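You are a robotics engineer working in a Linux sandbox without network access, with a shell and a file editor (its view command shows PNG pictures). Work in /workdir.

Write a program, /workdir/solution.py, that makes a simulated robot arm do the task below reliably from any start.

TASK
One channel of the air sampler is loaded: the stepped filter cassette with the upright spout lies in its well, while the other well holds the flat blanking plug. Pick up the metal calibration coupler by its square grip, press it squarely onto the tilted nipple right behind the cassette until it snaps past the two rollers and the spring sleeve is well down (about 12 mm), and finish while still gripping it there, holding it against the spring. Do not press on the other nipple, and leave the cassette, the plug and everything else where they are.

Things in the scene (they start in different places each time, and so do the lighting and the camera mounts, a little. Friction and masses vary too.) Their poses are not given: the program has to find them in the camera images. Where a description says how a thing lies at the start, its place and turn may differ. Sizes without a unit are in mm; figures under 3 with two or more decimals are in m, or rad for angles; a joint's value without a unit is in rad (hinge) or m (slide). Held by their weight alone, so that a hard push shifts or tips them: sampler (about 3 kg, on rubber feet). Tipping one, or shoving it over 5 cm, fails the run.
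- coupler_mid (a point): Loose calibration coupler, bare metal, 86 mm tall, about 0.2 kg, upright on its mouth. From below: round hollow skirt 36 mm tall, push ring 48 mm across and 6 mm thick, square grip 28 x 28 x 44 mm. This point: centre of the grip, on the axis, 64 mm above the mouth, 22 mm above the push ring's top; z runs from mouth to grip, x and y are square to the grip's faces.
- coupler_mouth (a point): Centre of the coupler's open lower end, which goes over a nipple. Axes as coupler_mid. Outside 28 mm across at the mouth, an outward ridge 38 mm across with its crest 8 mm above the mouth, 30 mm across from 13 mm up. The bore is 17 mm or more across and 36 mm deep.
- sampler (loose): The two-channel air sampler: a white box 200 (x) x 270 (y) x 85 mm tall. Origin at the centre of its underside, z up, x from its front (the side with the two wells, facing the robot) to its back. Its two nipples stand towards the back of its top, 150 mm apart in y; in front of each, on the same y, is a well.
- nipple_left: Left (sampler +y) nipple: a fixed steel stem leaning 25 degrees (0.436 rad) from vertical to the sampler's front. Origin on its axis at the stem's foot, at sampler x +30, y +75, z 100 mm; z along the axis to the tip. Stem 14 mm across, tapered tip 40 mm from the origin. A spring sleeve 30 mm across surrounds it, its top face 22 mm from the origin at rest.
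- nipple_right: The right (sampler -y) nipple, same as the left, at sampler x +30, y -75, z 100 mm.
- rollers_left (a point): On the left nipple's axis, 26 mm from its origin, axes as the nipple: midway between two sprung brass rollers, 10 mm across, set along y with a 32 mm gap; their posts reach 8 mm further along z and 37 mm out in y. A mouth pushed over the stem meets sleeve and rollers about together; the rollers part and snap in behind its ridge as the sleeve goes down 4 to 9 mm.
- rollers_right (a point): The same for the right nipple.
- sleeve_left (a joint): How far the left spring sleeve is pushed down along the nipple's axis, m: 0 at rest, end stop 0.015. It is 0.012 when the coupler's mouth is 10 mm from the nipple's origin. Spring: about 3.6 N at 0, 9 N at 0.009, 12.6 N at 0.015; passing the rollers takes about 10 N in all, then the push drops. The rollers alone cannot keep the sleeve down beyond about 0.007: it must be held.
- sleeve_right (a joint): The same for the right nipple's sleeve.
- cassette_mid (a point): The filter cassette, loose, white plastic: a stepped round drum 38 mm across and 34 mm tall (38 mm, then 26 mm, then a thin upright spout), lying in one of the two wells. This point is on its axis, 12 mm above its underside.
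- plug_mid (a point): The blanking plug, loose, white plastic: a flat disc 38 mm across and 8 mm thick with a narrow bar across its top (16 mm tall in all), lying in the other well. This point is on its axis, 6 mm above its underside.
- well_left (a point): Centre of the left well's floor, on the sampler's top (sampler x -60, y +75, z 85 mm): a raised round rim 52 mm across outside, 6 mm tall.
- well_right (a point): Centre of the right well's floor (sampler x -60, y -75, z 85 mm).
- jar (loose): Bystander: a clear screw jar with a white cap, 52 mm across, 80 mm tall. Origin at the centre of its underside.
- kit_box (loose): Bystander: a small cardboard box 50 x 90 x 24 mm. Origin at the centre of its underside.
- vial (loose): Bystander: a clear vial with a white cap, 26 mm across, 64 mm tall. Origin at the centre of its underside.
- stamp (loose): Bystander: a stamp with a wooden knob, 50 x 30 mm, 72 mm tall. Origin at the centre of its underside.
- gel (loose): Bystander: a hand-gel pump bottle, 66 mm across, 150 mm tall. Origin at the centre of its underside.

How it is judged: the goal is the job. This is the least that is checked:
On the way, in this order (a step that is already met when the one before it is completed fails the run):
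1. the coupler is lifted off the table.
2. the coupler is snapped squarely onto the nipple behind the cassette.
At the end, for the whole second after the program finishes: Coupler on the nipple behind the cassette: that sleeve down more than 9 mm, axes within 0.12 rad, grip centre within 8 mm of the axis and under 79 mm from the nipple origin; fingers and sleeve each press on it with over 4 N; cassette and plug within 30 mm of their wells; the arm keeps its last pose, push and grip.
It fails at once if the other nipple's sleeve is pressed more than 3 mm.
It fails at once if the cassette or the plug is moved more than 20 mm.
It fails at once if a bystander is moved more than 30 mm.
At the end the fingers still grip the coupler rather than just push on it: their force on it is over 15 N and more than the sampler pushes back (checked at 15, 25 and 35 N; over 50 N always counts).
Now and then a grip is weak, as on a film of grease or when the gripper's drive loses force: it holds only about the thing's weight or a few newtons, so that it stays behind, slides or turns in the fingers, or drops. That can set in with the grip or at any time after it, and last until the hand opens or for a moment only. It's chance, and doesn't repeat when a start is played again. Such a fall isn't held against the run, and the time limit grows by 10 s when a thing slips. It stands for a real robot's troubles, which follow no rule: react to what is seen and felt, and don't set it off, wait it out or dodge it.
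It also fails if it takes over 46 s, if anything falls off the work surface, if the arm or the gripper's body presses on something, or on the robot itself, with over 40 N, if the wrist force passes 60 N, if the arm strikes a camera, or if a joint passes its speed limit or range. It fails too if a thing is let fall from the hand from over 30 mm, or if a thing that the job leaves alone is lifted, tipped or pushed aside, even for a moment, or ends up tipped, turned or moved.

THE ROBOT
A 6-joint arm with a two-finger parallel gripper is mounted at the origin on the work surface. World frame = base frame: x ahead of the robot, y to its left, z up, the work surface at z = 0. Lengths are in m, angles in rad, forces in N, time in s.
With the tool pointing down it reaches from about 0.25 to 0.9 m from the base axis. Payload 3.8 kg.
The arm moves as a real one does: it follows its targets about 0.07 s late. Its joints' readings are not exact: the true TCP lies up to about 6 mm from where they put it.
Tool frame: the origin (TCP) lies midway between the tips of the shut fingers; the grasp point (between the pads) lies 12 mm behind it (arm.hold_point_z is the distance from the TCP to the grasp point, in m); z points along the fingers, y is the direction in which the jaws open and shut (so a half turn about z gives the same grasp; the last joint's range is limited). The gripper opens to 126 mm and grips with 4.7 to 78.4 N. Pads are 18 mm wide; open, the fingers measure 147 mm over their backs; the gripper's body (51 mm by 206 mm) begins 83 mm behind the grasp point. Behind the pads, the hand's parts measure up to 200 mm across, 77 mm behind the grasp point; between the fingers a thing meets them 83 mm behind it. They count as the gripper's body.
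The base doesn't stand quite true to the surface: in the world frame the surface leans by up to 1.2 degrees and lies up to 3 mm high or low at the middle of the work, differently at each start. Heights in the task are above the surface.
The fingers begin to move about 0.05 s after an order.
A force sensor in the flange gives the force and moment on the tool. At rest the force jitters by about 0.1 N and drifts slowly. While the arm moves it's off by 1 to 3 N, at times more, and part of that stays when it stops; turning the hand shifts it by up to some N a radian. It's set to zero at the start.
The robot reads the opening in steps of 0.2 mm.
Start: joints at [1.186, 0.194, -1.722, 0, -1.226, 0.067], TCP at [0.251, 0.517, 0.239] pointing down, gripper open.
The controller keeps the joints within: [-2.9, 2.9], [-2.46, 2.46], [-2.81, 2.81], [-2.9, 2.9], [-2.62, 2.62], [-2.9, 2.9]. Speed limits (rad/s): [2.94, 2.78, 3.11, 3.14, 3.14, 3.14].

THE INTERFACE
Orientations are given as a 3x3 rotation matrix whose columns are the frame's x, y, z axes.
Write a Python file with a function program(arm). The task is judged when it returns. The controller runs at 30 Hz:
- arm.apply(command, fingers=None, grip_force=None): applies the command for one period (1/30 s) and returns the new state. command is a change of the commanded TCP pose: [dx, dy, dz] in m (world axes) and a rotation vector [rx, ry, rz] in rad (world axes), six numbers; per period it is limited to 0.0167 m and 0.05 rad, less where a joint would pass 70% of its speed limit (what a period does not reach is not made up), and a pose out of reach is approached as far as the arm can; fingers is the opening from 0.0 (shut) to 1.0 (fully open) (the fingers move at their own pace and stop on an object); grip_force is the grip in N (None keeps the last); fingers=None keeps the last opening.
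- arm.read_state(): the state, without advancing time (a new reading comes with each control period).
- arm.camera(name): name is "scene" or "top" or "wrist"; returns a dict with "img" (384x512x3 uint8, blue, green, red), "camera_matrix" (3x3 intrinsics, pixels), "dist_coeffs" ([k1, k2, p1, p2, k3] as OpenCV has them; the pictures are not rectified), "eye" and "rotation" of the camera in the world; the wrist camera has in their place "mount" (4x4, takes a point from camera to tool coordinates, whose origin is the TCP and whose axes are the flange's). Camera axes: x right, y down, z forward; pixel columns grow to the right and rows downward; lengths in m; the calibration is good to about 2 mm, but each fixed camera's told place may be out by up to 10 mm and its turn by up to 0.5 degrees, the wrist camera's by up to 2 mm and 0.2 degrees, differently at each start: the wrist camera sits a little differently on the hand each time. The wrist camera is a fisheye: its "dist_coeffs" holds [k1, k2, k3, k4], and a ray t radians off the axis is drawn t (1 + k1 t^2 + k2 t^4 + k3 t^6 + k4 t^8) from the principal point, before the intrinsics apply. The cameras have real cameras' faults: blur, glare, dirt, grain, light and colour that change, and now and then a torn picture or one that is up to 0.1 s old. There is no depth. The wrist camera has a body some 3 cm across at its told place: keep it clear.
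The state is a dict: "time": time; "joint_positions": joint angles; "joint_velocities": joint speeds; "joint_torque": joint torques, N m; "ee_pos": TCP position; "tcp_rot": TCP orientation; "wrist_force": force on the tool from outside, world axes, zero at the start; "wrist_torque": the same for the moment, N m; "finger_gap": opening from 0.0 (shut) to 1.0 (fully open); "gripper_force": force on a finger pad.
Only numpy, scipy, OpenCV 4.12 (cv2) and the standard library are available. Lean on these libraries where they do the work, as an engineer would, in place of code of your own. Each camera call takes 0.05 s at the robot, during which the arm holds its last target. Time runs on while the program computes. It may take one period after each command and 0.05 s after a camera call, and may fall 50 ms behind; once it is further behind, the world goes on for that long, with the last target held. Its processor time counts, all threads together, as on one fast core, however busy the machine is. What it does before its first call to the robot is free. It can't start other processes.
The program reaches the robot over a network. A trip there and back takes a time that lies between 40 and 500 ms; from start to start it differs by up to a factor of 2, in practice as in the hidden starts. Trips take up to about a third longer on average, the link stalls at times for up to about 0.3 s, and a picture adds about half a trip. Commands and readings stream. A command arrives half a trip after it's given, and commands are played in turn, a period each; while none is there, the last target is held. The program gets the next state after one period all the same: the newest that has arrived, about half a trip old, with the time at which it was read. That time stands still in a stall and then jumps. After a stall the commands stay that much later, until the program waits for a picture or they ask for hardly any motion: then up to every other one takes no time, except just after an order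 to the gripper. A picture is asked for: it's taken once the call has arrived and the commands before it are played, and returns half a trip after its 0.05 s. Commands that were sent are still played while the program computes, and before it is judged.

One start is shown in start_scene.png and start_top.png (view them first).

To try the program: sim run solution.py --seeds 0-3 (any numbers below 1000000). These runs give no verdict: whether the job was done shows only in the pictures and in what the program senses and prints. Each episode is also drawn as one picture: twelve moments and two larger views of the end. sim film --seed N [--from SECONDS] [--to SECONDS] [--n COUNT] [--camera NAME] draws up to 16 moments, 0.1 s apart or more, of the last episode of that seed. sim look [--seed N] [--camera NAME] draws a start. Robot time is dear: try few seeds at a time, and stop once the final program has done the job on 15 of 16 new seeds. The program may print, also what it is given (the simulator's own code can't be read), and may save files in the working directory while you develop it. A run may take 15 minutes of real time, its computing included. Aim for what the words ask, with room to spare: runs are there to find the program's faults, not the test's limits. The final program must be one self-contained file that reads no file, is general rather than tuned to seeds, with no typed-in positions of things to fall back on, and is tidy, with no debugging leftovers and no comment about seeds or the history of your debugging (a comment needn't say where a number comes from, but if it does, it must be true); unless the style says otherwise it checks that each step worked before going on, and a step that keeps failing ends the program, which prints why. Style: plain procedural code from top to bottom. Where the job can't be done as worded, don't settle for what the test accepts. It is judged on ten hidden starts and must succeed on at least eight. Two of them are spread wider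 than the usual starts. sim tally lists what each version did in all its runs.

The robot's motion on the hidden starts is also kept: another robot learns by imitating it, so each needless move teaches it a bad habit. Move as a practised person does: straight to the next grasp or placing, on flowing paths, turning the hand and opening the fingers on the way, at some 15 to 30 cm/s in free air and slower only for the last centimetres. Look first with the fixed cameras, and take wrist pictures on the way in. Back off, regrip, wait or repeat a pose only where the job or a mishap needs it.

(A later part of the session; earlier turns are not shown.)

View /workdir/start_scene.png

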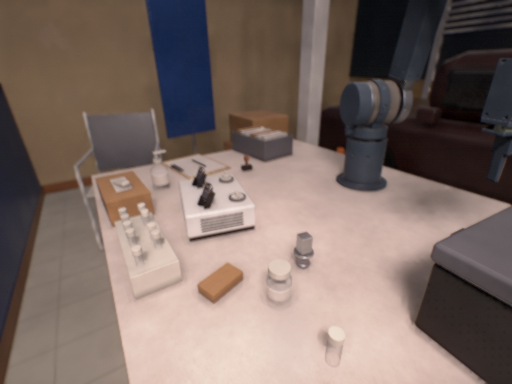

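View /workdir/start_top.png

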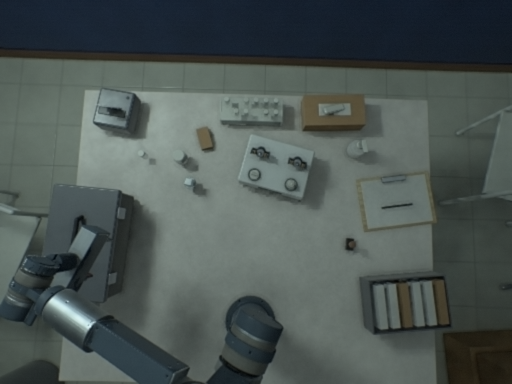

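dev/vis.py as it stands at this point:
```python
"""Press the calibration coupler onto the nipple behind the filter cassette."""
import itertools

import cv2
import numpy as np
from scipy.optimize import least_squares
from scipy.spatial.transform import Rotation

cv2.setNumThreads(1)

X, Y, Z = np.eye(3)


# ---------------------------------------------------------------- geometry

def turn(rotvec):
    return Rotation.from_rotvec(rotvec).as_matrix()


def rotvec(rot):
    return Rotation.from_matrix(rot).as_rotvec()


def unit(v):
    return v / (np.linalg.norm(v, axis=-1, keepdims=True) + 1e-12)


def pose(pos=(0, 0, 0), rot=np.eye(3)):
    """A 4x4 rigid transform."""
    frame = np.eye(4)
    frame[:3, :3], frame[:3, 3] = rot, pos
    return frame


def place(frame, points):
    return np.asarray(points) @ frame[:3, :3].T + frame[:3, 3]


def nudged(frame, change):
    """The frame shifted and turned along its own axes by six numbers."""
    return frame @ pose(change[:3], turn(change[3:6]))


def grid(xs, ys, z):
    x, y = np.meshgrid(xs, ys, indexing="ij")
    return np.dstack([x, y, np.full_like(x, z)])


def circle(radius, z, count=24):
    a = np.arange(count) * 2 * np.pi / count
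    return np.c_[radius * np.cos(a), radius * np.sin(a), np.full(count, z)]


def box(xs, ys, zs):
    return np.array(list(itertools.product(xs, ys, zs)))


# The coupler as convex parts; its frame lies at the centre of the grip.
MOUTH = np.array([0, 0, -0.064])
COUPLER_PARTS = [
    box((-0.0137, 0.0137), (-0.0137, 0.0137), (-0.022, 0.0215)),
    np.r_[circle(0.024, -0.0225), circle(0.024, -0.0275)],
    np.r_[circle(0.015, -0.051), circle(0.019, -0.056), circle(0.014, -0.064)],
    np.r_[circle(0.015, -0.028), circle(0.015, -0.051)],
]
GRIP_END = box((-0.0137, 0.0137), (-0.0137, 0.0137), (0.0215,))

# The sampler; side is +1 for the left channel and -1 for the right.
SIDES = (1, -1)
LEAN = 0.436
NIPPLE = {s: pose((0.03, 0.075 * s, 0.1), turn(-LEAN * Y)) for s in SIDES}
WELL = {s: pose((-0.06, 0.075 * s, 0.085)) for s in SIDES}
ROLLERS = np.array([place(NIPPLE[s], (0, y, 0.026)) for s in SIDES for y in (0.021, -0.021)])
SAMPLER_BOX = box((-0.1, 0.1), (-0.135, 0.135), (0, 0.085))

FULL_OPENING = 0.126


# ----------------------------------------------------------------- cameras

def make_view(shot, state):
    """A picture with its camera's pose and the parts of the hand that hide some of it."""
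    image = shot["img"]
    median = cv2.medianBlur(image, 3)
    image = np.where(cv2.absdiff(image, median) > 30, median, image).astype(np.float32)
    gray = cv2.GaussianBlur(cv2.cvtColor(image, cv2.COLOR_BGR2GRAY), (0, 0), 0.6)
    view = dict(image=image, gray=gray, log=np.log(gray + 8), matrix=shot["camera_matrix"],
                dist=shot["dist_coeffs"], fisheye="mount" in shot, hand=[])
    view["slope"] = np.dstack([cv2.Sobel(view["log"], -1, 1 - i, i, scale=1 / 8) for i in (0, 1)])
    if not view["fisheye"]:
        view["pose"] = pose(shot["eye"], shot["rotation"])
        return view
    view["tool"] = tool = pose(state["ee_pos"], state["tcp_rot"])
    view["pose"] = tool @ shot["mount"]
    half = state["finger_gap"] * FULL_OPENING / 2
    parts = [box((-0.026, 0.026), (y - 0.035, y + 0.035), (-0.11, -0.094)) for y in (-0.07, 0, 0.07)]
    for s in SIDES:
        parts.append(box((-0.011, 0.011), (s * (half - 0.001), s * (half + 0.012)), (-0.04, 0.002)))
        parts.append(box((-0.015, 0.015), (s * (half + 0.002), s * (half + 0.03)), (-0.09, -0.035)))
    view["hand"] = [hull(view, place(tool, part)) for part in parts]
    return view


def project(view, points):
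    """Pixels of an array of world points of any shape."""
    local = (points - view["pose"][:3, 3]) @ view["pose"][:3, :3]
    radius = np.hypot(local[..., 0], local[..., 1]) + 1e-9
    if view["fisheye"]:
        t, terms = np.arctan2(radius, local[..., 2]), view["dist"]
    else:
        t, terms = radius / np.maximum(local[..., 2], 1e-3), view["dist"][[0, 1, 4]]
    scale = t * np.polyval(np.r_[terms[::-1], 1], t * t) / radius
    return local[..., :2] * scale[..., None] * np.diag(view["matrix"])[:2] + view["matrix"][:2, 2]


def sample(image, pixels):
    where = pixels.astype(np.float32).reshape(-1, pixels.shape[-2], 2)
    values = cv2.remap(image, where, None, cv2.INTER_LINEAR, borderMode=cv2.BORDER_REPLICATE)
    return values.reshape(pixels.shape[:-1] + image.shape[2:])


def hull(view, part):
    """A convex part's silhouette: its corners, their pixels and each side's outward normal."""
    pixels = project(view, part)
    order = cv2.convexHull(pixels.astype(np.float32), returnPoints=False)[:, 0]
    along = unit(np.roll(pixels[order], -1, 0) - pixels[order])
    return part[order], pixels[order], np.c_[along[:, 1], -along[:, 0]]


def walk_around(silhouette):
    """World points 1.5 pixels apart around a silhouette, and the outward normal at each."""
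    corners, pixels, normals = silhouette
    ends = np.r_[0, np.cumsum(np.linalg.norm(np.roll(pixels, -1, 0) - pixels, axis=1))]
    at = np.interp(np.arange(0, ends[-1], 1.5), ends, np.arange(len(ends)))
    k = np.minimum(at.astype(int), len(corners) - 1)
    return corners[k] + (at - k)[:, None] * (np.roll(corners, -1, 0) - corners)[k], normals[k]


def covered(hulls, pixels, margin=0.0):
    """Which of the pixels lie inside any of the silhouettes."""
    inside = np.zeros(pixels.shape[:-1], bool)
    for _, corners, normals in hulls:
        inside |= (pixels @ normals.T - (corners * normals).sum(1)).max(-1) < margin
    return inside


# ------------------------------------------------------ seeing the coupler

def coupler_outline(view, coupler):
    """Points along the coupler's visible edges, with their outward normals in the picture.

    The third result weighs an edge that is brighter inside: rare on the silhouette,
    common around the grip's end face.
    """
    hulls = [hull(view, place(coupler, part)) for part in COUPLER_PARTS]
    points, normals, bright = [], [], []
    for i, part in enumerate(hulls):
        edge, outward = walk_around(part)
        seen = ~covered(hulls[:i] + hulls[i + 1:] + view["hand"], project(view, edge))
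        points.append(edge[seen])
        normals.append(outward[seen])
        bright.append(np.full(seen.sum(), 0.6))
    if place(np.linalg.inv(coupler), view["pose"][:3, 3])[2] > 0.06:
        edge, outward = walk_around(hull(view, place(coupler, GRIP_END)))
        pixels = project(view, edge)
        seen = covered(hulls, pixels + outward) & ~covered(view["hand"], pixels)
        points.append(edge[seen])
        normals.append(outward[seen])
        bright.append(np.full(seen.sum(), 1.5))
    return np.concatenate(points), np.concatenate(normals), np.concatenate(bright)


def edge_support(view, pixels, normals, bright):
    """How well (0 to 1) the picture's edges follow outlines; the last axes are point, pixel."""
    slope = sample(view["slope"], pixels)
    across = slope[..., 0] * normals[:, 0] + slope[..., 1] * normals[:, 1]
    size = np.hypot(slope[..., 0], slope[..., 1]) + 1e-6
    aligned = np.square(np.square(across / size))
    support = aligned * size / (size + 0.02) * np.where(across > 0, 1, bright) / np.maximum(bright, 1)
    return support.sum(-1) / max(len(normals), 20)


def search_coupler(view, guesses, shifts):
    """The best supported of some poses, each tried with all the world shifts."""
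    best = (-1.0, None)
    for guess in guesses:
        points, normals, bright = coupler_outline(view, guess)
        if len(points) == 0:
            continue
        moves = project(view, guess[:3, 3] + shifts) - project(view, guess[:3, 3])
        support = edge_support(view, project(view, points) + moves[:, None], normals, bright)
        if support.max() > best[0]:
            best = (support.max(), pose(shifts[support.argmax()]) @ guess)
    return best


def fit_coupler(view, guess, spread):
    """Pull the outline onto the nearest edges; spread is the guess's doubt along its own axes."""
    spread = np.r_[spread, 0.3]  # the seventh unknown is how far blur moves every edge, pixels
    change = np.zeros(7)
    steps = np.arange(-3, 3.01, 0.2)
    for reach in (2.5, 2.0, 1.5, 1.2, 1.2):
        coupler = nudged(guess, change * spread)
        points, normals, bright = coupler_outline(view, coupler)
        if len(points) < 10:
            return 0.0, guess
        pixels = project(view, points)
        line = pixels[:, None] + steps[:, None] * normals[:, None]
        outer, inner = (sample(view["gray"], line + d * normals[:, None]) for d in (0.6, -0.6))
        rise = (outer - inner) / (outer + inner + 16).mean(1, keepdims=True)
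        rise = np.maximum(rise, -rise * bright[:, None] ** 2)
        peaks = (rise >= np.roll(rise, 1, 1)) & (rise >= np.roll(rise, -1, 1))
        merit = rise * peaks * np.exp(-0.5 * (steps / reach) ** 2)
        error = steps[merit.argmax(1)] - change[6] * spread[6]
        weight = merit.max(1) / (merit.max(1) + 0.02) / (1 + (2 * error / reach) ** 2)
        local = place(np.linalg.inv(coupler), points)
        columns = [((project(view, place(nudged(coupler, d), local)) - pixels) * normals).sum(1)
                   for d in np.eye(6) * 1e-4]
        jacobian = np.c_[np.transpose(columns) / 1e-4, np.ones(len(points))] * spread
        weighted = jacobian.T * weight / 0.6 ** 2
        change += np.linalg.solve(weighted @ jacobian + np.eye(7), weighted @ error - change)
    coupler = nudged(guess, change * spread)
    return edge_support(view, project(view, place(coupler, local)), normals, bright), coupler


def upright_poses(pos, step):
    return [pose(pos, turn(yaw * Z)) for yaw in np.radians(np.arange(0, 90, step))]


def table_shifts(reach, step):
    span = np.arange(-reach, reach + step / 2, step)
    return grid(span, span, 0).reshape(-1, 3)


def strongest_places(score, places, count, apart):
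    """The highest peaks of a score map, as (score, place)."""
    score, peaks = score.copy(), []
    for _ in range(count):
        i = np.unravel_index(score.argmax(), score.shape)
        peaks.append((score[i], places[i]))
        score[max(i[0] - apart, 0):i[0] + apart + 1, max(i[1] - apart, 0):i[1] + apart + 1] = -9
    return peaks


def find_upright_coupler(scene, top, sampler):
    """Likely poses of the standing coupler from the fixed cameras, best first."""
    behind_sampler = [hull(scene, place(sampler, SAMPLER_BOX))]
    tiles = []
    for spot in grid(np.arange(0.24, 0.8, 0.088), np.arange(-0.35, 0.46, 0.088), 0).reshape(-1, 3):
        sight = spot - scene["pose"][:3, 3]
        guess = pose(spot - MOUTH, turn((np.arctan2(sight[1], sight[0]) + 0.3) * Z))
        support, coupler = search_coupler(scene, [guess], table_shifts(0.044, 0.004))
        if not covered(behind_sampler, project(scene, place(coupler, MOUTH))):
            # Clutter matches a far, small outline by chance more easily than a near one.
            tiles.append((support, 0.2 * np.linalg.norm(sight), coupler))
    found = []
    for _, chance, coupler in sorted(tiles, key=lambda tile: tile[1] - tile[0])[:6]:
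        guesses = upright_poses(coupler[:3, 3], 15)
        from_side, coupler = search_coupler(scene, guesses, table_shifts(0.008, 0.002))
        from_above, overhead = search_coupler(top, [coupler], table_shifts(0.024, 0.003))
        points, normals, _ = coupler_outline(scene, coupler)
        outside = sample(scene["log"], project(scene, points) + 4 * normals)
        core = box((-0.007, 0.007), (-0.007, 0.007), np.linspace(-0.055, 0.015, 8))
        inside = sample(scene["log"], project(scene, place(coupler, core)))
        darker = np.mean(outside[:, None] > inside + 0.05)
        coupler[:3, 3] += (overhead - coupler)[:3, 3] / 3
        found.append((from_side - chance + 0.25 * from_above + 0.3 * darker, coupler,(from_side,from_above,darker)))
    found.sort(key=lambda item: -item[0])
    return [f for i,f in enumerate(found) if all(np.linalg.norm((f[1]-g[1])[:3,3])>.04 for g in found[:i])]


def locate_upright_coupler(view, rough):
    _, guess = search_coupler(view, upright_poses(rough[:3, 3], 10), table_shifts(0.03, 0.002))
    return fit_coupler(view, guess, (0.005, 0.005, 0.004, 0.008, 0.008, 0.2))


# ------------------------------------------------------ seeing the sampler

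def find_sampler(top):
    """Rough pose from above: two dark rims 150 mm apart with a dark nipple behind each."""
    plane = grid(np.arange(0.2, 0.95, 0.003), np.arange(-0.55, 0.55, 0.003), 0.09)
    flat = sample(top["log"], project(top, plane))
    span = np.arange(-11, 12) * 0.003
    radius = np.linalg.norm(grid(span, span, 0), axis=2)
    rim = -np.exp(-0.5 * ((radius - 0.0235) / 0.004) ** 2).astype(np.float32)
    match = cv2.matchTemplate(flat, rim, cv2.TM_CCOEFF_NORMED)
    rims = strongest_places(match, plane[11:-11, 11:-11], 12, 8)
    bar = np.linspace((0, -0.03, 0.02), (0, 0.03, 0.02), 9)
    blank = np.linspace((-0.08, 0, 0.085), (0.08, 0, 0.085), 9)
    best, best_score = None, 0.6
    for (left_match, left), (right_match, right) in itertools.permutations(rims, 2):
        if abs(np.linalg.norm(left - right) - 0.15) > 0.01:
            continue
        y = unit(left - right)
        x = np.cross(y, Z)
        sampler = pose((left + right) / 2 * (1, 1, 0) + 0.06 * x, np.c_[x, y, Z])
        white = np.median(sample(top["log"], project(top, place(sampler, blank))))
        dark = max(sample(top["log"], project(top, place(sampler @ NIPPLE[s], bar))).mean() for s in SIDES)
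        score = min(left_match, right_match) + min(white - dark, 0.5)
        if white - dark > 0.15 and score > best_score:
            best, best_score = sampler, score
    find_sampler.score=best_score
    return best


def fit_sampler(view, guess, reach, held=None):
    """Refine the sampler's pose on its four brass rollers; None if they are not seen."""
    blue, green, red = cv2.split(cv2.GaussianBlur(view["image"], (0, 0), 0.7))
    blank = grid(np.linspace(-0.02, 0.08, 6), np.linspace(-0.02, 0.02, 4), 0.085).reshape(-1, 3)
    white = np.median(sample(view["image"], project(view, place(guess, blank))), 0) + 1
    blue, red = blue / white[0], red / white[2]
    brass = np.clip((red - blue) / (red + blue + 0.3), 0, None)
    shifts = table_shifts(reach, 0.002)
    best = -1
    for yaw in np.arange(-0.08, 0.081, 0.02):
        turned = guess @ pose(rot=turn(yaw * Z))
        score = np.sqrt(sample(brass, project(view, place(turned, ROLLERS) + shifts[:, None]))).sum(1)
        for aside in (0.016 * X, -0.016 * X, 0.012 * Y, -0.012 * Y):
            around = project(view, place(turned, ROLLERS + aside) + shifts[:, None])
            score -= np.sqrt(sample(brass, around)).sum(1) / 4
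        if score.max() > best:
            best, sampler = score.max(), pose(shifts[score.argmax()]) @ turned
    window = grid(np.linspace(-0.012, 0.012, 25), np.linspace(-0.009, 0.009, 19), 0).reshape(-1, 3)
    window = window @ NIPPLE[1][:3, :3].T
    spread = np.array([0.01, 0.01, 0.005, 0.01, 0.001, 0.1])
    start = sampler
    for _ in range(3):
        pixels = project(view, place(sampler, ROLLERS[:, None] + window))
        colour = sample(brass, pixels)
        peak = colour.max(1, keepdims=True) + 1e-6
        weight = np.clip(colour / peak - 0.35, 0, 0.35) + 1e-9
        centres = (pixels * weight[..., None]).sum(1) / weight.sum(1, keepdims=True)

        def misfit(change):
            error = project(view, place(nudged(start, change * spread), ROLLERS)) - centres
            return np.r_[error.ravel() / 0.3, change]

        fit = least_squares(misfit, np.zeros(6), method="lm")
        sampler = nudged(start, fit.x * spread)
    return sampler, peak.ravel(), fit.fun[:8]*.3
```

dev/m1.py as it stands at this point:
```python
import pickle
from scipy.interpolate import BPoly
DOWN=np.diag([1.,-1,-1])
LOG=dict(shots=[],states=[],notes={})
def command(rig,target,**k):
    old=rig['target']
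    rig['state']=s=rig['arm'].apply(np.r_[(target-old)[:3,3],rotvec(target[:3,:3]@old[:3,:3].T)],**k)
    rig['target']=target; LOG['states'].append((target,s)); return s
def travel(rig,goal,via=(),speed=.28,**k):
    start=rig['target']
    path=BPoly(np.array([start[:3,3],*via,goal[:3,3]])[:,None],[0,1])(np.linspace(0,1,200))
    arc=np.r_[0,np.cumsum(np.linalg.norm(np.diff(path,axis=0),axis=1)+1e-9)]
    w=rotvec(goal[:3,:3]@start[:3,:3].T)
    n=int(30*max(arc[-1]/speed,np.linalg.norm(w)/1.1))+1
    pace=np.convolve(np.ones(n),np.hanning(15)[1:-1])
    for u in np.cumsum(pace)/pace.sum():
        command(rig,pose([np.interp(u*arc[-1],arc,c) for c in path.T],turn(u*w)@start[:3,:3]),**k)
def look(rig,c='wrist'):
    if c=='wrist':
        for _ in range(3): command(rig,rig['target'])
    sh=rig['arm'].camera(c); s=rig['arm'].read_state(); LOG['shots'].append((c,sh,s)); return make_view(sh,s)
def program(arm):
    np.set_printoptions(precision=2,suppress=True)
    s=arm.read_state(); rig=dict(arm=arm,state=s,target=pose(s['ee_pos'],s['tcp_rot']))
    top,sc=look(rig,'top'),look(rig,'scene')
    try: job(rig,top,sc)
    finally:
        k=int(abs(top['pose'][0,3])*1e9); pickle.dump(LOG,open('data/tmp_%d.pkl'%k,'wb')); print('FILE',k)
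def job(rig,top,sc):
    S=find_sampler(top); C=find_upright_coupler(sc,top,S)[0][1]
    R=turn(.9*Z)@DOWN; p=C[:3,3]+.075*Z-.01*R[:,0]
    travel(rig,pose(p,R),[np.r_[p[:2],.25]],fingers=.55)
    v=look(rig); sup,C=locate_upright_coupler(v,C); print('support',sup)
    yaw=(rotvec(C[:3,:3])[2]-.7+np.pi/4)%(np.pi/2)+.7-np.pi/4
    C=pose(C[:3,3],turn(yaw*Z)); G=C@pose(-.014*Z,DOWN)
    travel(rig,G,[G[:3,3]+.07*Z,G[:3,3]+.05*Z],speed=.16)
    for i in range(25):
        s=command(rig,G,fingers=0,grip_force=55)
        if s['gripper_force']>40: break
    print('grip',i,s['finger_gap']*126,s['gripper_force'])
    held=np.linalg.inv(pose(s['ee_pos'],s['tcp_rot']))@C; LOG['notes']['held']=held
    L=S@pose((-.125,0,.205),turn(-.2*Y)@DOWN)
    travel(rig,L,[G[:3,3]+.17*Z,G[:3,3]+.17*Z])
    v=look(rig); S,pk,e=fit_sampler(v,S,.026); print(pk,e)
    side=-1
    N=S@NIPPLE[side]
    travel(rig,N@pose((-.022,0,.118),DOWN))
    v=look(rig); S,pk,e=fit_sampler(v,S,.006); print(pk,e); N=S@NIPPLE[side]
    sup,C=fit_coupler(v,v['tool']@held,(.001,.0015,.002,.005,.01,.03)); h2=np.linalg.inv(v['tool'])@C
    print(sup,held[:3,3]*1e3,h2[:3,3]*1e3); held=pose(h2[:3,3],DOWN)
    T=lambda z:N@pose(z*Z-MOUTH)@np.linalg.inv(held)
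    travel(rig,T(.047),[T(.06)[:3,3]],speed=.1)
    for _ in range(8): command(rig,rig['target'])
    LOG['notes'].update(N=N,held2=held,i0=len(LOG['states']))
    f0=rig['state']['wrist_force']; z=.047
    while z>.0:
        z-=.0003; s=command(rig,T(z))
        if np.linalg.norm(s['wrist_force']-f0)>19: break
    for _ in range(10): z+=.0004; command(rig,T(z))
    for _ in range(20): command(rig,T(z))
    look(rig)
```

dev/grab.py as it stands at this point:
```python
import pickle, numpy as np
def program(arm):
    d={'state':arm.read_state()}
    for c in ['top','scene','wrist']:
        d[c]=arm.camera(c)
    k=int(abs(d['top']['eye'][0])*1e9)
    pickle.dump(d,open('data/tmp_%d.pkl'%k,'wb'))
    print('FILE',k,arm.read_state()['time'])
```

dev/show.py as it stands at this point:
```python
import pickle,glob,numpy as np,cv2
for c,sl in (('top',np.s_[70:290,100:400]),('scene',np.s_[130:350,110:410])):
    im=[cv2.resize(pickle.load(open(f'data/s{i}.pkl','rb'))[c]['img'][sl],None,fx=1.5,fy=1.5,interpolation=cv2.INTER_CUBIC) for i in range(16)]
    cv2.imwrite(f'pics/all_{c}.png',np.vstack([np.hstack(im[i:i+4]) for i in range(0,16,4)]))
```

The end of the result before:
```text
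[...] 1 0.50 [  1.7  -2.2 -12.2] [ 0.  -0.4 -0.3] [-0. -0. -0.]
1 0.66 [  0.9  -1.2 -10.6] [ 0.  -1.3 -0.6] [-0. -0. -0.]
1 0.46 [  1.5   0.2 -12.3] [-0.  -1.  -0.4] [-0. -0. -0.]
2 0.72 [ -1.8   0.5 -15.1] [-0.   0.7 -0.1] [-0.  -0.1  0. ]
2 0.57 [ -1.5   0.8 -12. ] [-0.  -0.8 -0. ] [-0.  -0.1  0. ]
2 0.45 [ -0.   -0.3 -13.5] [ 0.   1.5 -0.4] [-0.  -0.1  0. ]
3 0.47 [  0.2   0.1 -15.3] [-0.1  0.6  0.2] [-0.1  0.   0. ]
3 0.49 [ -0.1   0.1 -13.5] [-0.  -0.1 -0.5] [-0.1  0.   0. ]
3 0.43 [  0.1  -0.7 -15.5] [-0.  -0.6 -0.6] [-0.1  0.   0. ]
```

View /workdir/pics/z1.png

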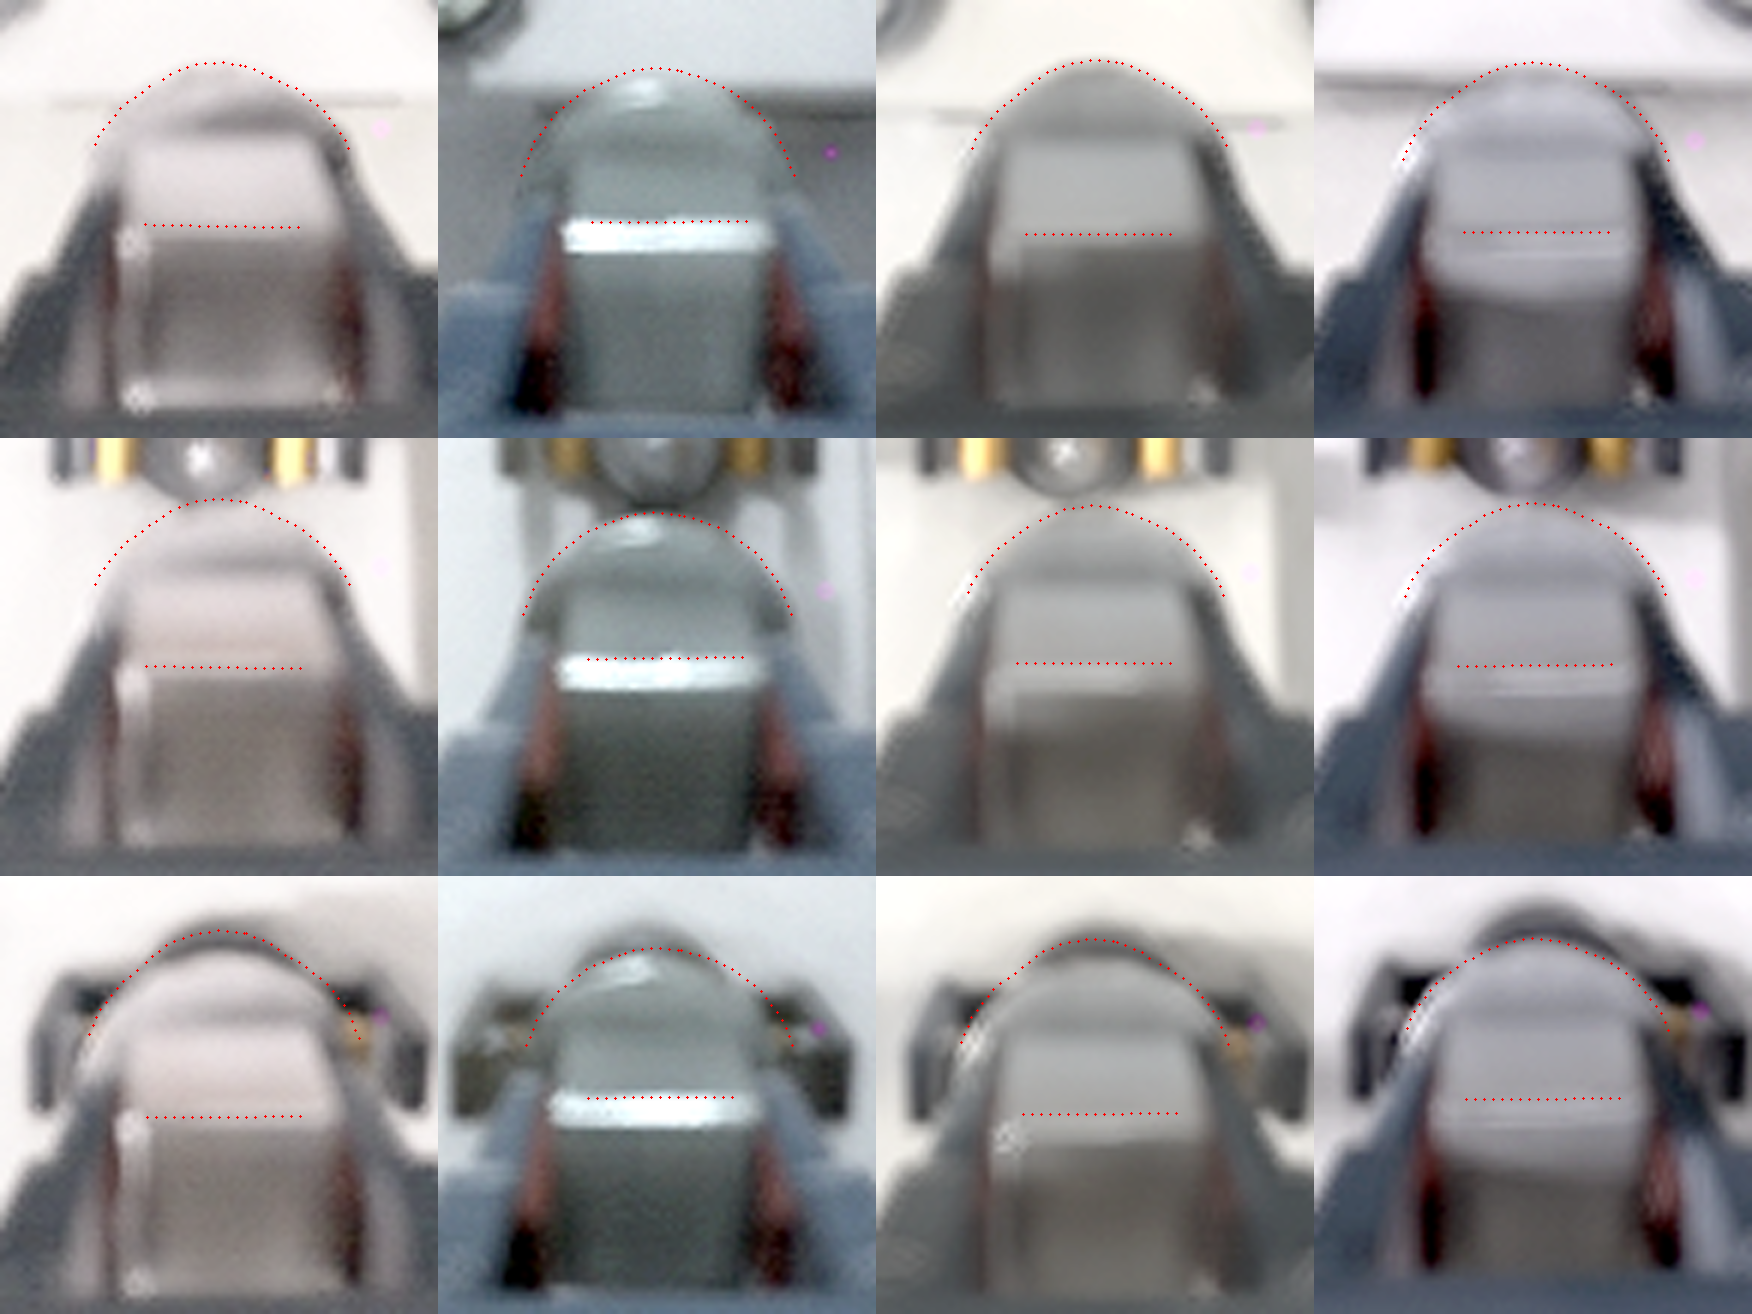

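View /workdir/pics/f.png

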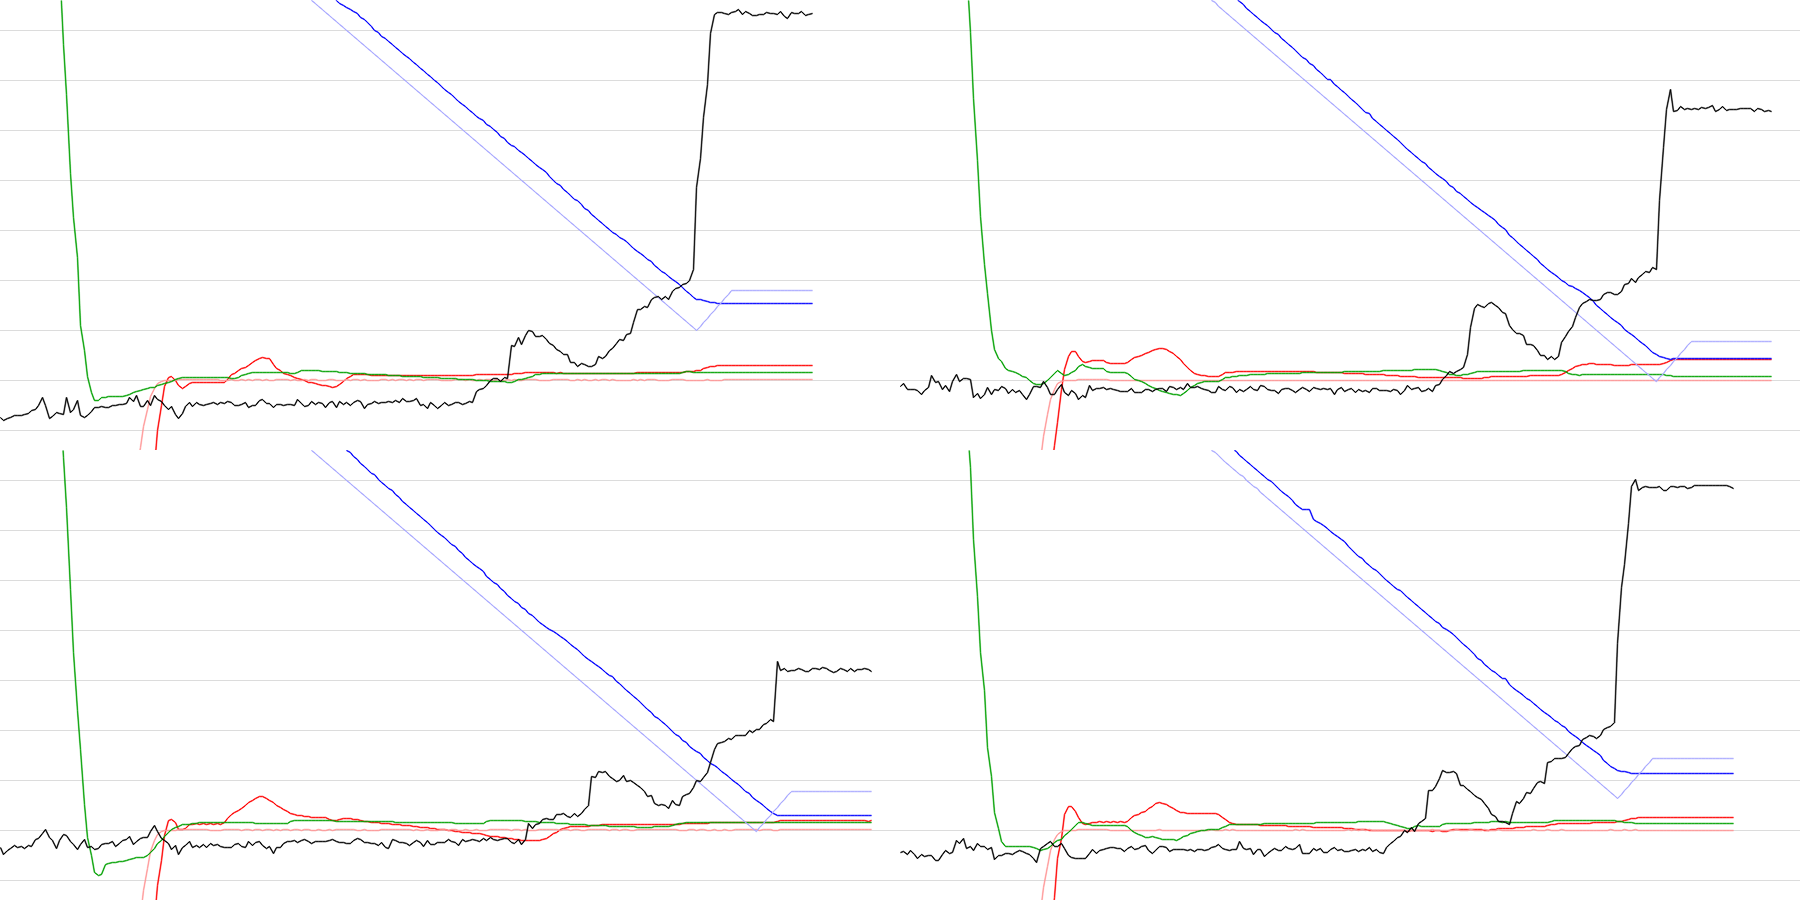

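```bash
cd /workdir; python3 - <<'E'
s=open('dev/vis.py').read()
s=s.replace("from scipy.optimize","from scipy.interpolate import BPoly\nfrom scipy.optimize")
s=s.replace("""coupler,(from_side,from_above,darker)))
    found.sort(key=lambda item: -item[0])
    return [f for i,f in enumerate(found) if all(np.linalg.norm((f[1]-g[1])[:3,3])>.04 for g in found[:i])]
""","""coupler))
    distinct = []
    for _, coupler in sorted(found, key=lambda item: -item[0]):
        if all(distance(coupler, other) > 0.04 for other in distinct):
            distinct.append(coupler)
    return distinct
""")
s=s.replace('''def grid(''','''def distance(a, b):
    return np.linalg.norm(a[:3, 3] - b[:3, 3])


def angle(a, b):
    return np.linalg.norm(rotvec(a[:3, :3].T @ b[:3, :3]))


def grid(''')
s=s.replace("    find_sampler.score=best_score\n","").replace("reach, held=None)","reach)")
s=s.replace("    return sampler, peak.ravel(), fit.fun[:8]*.3\n","    return sampler if peak.min() > 0.06 and np.abs(fit.fun).max() < 6 else None\n")
s=s.replace("FULL_OPENING = 0.126\n",'''# Push (N) against sleeve travel (m): the rollers part, snap in, and leave the spring alone.
SNAP_TRAVEL = np.array([-4, -0.3, 0.3, 1.5, 4, 6.7, 8.7, 10, 15]) / 1000
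SNAP_PUSH = np.array([0, 2.7, 6.8, 7.8, 5.7, 3.3, 6.2, 9, 12.4])
SLEEVE_TOP = 0.022
SLEEVE_GOAL = 0.012

CASE_HEIGHT = 0.19  # of the carrying case that the hand starts above

RATE = 30
FULL_OPENING = 0.126
READY_OPENING = 0.062 / FULL_OPENING
GRIP_FORCE = 60
DOWN = np.diag([1.0, -1.0, -1.0])
GRASP = pose((0, 0, -0.015), DOWN)  # the tool in the coupler's frame: tips just above the push ring
''')
s+='''

def cassette_evidence(view, sampler):
    """Positive if the cassette lies in the left well, negative if in the right.

    Edges on the plug all run along its bar; those on the round cassette run every way.
    """
    span = np.arange(-20, 21) * 0.001
    patch = grid(span, span, 0.014)
    middle = np.linalg.norm(patch[..., :2], axis=2) < 0.0125
    evidence = 0
    for side in SIDES:
        flat = sample(view["log"], project(view, place(sampler @ WELL[side], patch)))
        along_x, along_y = np.gradient(flat)
        slope = (along_x + 1j * along_y)[middle]
        evidence -= side * abs(np.sum(slope ** 2 / (abs(slope) + 1e-6))) / (abs(slope).sum() + 1e-6)
    return evidence


# --------------------------------------------------------- planning a grasp

def find_case(views):
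    """The tall case under the start pose, from its lid's corner; a list of obstacle boxes."""
    best, best_score = [], 0.45
    for yaw in np.radians(np.arange(-15, 16, 2.5)):
        plane = grid(np.arange(0.05, 0.8, 0.003), np.arange(0.25, 0.85, 0.003), CASE_HEIGHT)
        plane = plane @ turn(yaw * Z).T
        sides = []
        for view in views:
            along_x, along_y = np.abs(np.gradient(sample(view["log"], project(view, plane))))
            edge = np.tanh((along_y - along_x) / 0.03)
            sides.append(cv2.blur(edge, (1, 70), anchor=(0, 69), borderType=cv2.BORDER_CONSTANT))
            sides.append(cv2.blur(-edge, (50, 1), anchor=(0, 0), borderType=cv2.BORDER_CONSTANT))
        score = np.mean([cv2.dilate(side, np.ones((5, 5))) for side in sides], 0)
        if score.max() > best_score:
            corner = plane[np.unravel_index(score.argmax(), score.shape)]
            best_score = score.max()
            best = [(pose(corner, turn(yaw * Z)), (-0.45, -0.01, -CASE_HEIGHT), (0, 0.3, 0.005))]
    return best


def sampler_obstacles(sampler):
    return [(sampler, SAMPLER_BOX[0], SAMPLER_BOX[-1]), (sampler, (0, -0.115, 0), (0.05, 0.115, 0.14))]


def clearance(points, obstacles):
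    """Least distance from the points to boxes given as (frame, low corner, high corner)."""
    least = np.inf
    for frame, low, high in obstacles:
        local = place(np.linalg.inv(frame), points)
        least = min(least, np.maximum(low - local, local - high).max(-1).min())
    return least


def hand_points():
    """Points on the half-open fingers, the gripper's body and the camera, in the tool frame."""
    slices = ((0.01, 0.042, 0), (0.015, 0.06, -0.04), (0.026, 0.103, -0.088), (0.026, 0.103, -0.14))
    points = [grid((-x, x), np.linspace(-y, y, 13), z).reshape(-1, 3) for x, y, z in slices]
    return np.concatenate(points + [box((0.045, 0.085), (-0.025, 0.02), (-0.16,))])


def plan_grasp(coupler, hand, sampler, obstacles):
    """The tool pose on the standing coupler that needs least turning and has room.

    Also returns the coupler's frame, turned to the gripped faces.
    """
    options = []
    for quarter, tilt in itertools.product(range(4), (0, -0.2, 0.2)):
        faces = coupler @ pose(rot=turn(quarter * np.pi / 2 * Z))
        tool = faces @ pose(rot=turn(tilt * Y)) @ GRASP
        turning = angle(hand, tool) ** 2 + angle(tool, sampler @ GRASP) ** 2
        crowding = max(0, 0.015 - clearance(place(tool, hand_points()), obstacles))
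        options.append((turning + 1000 * crowding + 50 * abs(tilt), tool, faces))
    return min(options, key=lambda option: option[0])[1:]


def see_held_coupler(view, held):
    """The coupler's pose in the tool frame, and whether it has slipped from held."""
    expected = view["tool"] @ held
    support, coupler = fit_coupler(view, expected, (0.0003, 0.0004, 0.0003, 0.001, 0.002, 0.01))
    turned = [expected @ pose(rot=turn(a * Y)) for a in np.radians(np.arange(-32, 33, 4))]
    slides = box((-0.002, 0, 0.002), (0,), np.arange(-0.006, 0.031, 0.002)) @ expected[:3, :3].T
    _, moved = search_coupler(view, turned, slides)
    moved_support, moved = fit_coupler(view, moved, (0.001, 0.001, 0.002, 0.001, 0.04, 0.01))
    mouth_shift = np.linalg.norm(place(moved, MOUTH) - place(coupler, MOUTH))
    slipped = moved_support > support + 0.15 and mouth_shift > 0.004
    return np.linalg.inv(view["tool"]) @ (moved if slipped else coupler), slipped


# ------------------------------------------------------------------ motion
# rig is a dict of the arm, its newest state and the tool pose last commanded.

def tool_pose(rig):
    return pose(rig["state"]["ee_pos"], rig["state"]["tcp_rot"])


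def command(rig, target, **gripper):
    old, rig["target"] = rig["target"], target
    change = np.r_[(target - old)[:3, 3], rotvec(target[:3, :3] @ old[:3, :3].T)]
    rig["state"] = rig["arm"].apply(change, **gripper)


def hold(rig, periods, **gripper):
    """Stay in place; returns the mean wrist force meanwhile."""
    forces = []
    for _ in range(periods):
        command(rig, rig["target"], **gripper)
        forces.append(rig["state"]["wrist_force"])
    return np.mean(forces, 0)


def travel(rig, goal, via=(), speed=0.28, end_speed=0.0, keep=None, **gripper):
    """Follow a smooth curve, drawn towards the via points, turning on the way.

    Brakes and returns False if keep(rig) stops being true.
    """
    start = rig["target"]
    path = BPoly(np.array([start[:3, 3], *via, goal[:3, 3]])[:, None], [0, 1])(np.linspace(0, 1, 200))
    arc = np.r_[0, np.cumsum(np.linalg.norm(np.diff(path, axis=0), axis=1) + 1e-9)]
    swing = rotvec(goal[:3, :3] @ start[:3, :3].T)
    cruise = int(RATE * max(arc[-1] / speed, np.linalg.norm(swing) / 1.1)) + 1
    pace = np.convolve(np.ones(cruise), np.hanning(15)[1:-1])
    run_on = min(end_speed / RATE / arc[-1], 0.1) * np.clip((np.arange(len(pace)) - cruise) / 11, 0, 1)
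    pace = pace / pace.sum() * (1 - run_on.sum()) + run_on
    done, throttle = 0.0, 1.0
    for step in pace:
        if throttle < 1 or (keep and not keep(rig)):
            throttle -= 0.125
            if throttle <= 0:
                break
        done += step * throttle
        pos = [np.interp(done * arc[-1], arc, axis) for axis in path.T]
        command(rig, pose(pos, turn(done * swing) @ start[:3, :3]), **gripper)
    return throttle == 1


def look(rig, camera="wrist", settle=3):
    if settle:
        hold(rig, settle)
    shot = rig["arm"].camera(camera)
    rig["state"] = rig["arm"].read_state()
    return make_view(shot, rig["state"])


def in_fingers(rig):
    return 0.024 < rig["state"]["finger_gap"] * FULL_OPENING < 0.031


def firmly_gripped(rig):
    return in_fingers(rig) and rig["state"]["gripper_force"] > 0.6 * GRIP_FORCE


def close_fingers(rig):
    for _ in range(RATE):
        hold(rig, 1, fingers=0.0, grip_force=GRIP_FORCE)
        if firmly_gripped(rig):
            return True
    return False


def open_fingers(rig):
    for _ in range(RATE):
        hold(rig, 1, fingers=READY_OPENING, grip_force=GRIP_FORCE)
        if rig["state"]["finger_gap"] > 0.8 * READY_OPENING:
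            return


# ------------------------------------------------------------------- steps

def approach_coupler(rig, candidates, sampler, obstacles):
    """Move above the likeliest candidate that the wrist camera confirms; returns its pose."""
    for rough in candidates[:3]:
        tool, _ = plan_grasp(rough, rig["target"], sampler, obstacles)
        above = pose(0.09 * Z) @ tool @ pose(-0.01 * X)
        crowded = clearance(rough[:3, 3], obstacles) < 0.15
        overhead = np.r_[above[:2, 3], max(rig["target"][2, 3], 0.22)]
        far = np.linalg.norm((above - rig["target"])[:2, 3]) > 0.05
        travel(rig, above, [overhead] * (1 + int(crowded)) if far else [], fingers=READY_OPENING)
        for _ in range(2):
            support, coupler = locate_upright_coupler(look(rig), rough)
            if support > 0.36:
                return coupler
    return None


def grasp_coupler(rig, coupler, sampler, obstacles):
    """Grip the standing coupler; returns its pose in the tool frame, or None."""
    tool, faces = plan_grasp(coupler, rig["target"], sampler, obstacles)
    travel(rig, tool, [tool[:3, 3] + 0.07 * Z, tool[:3, 3] + 0.05 * Z], speed=0.17)
    if close_fingers(rig):
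        seen = np.linalg.inv(tool_pose(rig)) @ faces
        # The pads centre and square the grip between them.
        return pose(seen[:3, 3] * (1, 0, 1), tool[:3, :3].T @ faces[:3, :3])
    open_fingers(rig)
    return None


def survey_sampler(rig, sampler, reach):
    """Returns a wrist picture and the sampler's pose refined in it."""
    for _ in range(4):
        view = look(rig)
        refined = fit_sampler(view, sampler, reach)
        if refined is not None:
            return view, refined
    raise RuntimeError("the wrist camera cannot make out the sampler's rollers")


def find_loaded_side(rig, sampler):
    evidence = 0
    for _ in range(4):
        view, sampler = survey_sampler(rig, sampler, 0.03)
        evidence += cassette_evidence(view, sampler)
        if abs(evidence) > 0.15:
            return (1 if evidence > 0 else -1), sampler, view
    raise RuntimeError("cannot tell the cassette from the plug")


def sleeve_travel(heights, pushes):
    """How far the sleeve is down, by matching the latest pushes to the snap's force curve."""
    heights, pushes = np.array(heights), np.array(pushes)
    recent = heights < heights[-1] + 0.014
    options = np.arange(-0.005, 0.016, 0.0001)
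    expected = np.interp(options[:, None] - (heights[recent] - heights[-1]), SNAP_TRAVEL, SNAP_PUSH)
    misfit = np.minimum(np.abs(expected - pushes[recent]), 3).mean(1)
    return options[misfit.argmin()]


def press(rig, nipple, held):
    """Slide the coupler down the nipple, yielding sideways, until the sleeve is at its goal."""
    axes = nipple[:3, :3]
    to_tool = pose(-MOUTH) @ np.linalg.inv(held)
    speed = 0.03
    travel(rig, nipple @ pose(0.05 * Z) @ to_tool, [(nipple @ pose(0.064 * Z) @ to_tool)[:3, 3]],
           speed=0.12, end_speed=speed)
    free, heights, pushes = [rig["state"]["wrist_force"]], [], []
    aim = np.zeros(2)
    for _ in range(8 * RATE):
        mouth = place(np.linalg.inv(nipple) @ tool_pose(rig) @ held, MOUTH)
        if mouth[2] > 0.044:
            free.append(rig["state"]["wrist_force"])
        rest = np.median(free[-8:], 0)
        force = (rig["state"]["wrist_force"] - rest) @ axes
        heights.append(mouth[2])
        pushes.append(force[2])
        down = sleeve_travel(heights, pushes)
        if down + 0.15 * speed > SLEEVE_GOAL and np.mean(pushes[-3:]) > 9.3:
            return rest
        if np.linalg.norm(force) > 17 or mouth[2] < -0.025 or not in_fingers(rig):
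            break
        speed = min(speed, np.interp(mouth[2], (0.036, 0.05), (0.014, 0.03)))
        if down > 0.008:
            speed = max(speed - 0.001, 0.008)
        give = np.clip(force[:2] - np.clip(force[:2], -1.5, 1.5), -6, 6) * 0.0006 / RATE
        aim += give
        sideways = give + np.clip(aim - mouth[:2], -0.001, 0.001) * 1.0 / RATE
        command(rig, pose(axes @ np.r_[sideways, -speed / RATE]) @ rig["target"])
    return None


def do_job(rig):
    top, scene, wrist = (look(rig, camera, settle=0) for camera in ("top", "scene", "wrist"))
    sampler = find_sampler(top)
    obstacles = find_case([top, wrist]) + sampler_obstacles(sampler)
    coupler = approach_coupler(rig, find_upright_coupler(scene, top, sampler), sampler, obstacles)
    held = grasp_coupler(rig, coupler, sampler, obstacles)
    lifted = rig["target"][:3, 3] + 0.17 * Z
    if not travel(rig, sampler @ pose((-0.13, 0.06, 0.205), turn(-0.2 * Y) @ DOWN), [lifted] * 2, keep=in_fingers):
        raise RuntimeError("lost")
    side, sampler, view = find_loaded_side(rig, sampler)
    held, slipped = see_held_coupler(view, held)
    travel(rig, sampler @ NIPPLE[side] @ pose((-0.022, 0, 0.12), DOWN))
    view, sampler = survey_sampler(rig, sampler, 0.008)
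    held, slipped = see_held_coupler(view, held)
    nipple = sampler @ NIPPLE[side]
    rest = press(rig, nipple, held)
    hold(rig, 30)
    print(side, None if rest is None else (hold(rig, 6) - rest) @ nipple[:3, :3])


def program(arm):
    rig = dict(arm=arm, state=arm.read_state())
    rig["target"] = tool_pose(rig)
    try:
        do_job(rig)
    except RuntimeError as reason:
        print("Stopped:", reason)
'''
s=s.replace("return fit_coupler(view, guess, (0.005, 0.005, 0.004, 0.008, 0.008, 0.2))","return fit_coupler(view, guess, (0.005, 0.005, 0.004, 0.003, 0.003, 0.2))")
open('solution.py','w').write(s)
E
cat > dev/wrap.py <<'E'

import pickle as _pk
_LOG=dict(shots=[],states=[],notes={},calls=[])
np.set_printoptions(precision=2,suppress=True,linewidth=200)
def _fmt(r):
    if isinstance(r,np.ndarray) and r.shape==(4,4):
        R=r[:3,:3] if r[2,2]>-.5 else r[:3,:3]@DOWN
        return f'<{(r[:3,3]*1e3).round(1)} {np.degrees(rotvec(R)).round(1)}>'
    if isinstance(r,(tuple,list)): return '('+', '.join(_fmt(x) for x in r[:2])+')'
    if isinstance(r,dict): return '.'
    if isinstance(r,(float,np.floating)): return '%.3f'%r
    return str(r)
def _spy(name):
    f=globals().get(name)
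    if f is None: return
    def g(*a,**k):
        if name=='press' and 'N' not in _LOG['notes']: _LOG['notes'].update(N=a[1],held2=a[2],i0=len(_LOG['states'])+12)
        r=f(*a,**k)
        cl=lambda t:[x for x in t if not isinstance(x,dict)] if isinstance(t,tuple) else t
        _LOG['calls'].append((name,len(_LOG['shots'])-1,cl(a),cl(r)))
        print('%.1f'%(_LOG['states'][-1][1]['time'] if _LOG['states'] else 0),name,_fmt(r)); return r
    globals()[name]=g
for _n in 'locate_upright_coupler locate_lying_coupler find_fallen_coupler stand_up grasp_coupler fit_sampler cassette_evidence see_held_coupler press set_down regrip_on_nipple'.split(): _spy(_n)
class _Arm:
    def __init__(s,a): s.a=a; s.hold_point_z=a.hold_point_z
    def read_state(s): return s.a.read_state()
    def apply(s,c,**k):
        if '_fault' in globals(): k=_fault(k)
        st=s.a.apply(c,**k); _LOG['states'].append((c,st)); return st
    def camera(s,n):
        sh=s.a.camera(n); _LOG['shots'].append((n,sh,s.a.read_state())); return sh
_program=program
def program(arm):
    try: _program(_Arm(arm))
    finally:
        k=int(abs(_LOG['shots'][0][1]['eye'][0])*1e9); _pk.dump(_LOG,open('data/tmp_%d.pkl'%k,'wb')); print('FILE',k)
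E
cat > dev/t5.py <<'E'
import pickle,sys,time; sys.path.insert(0,'.')
from solution import *
np.set_printoptions(precision=3,suppress=True,linewidth=200)
for i in range(16):
    d=pickle.load(open(f'data/s{i}.pkl','rb')); top,sc,w=[make_view(d[c],d['state']) for c in('top','scene','wrist')]
    t=time.time(); c=find_case([top,w]); t=time.time()-t; S=find_sampler(top); C=find_upright_coupler(sc,top,S)[0]; ob=c+sampler_obstacles(S)
    T,_=plan_grasp(C,w['tool'],S,ob)
    print(i,c[0][0][:2,3],np.degrees(rotvec(c[0][0][:3,:3])[2]).round(),'%.2f'%t,np.degrees(rotvec(T[:3,:3]@DOWN)),'%.3f'%clearance(place(T,hand_points()),ob))
E
python3 dev/t5.py
```

```text
0 [0.495 0.499] -2.0 0.09 [0. 0. 0.] 0.123
1 [0.48  0.503] -2.0 0.06 [ 0.  0. 45.] 0.067
2 [0.494 0.491] -5.0 0.07 [ 0.  0. 60.] 0.130
3 [0.486 0.493] -2.0 0.07 [ 0.  0. 60.] 0.137
4 [0.485 0.492] -5.0 0.08 [ 0.  0. 45.] 0.090
5 [0.485 0.495] -5.0 0.06 [ 0.  0. 60.] 0.050
6 [0.483 0.499] -2.0 0.07 [  0.   0. -45.] 0.047
7 [0.485 0.495] -5.0 0.06 [ 0.  0. 30.] 0.029
8 [0.489 0.499] -2.0 0.07 [ 0.  0. 15.] 0.066
9 [0.51  0.498] -2.0 0.07 [ 0.  0. 75.] 0.049
10 [0.491 0.497] -5.0 0.07 [ 0.  0. 45.] 0.088
11 [0.473 0.493] -5.0 0.07 [0. 0. 0.] 0.067
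12 [0.479 0.498] -5.0 0.07 [ 0.  0. 15.] 0.024
13 [0.491 0.497] -5.0 0.06 [ 0.  0. 15.] 0.033
14 [0.479 0.495] -5.0 0.07 [ 0.  0. 75.] 0.147
15 [0.485 0.492] -5.0 0.07 [ 0.  0. 15.] 0.098
```

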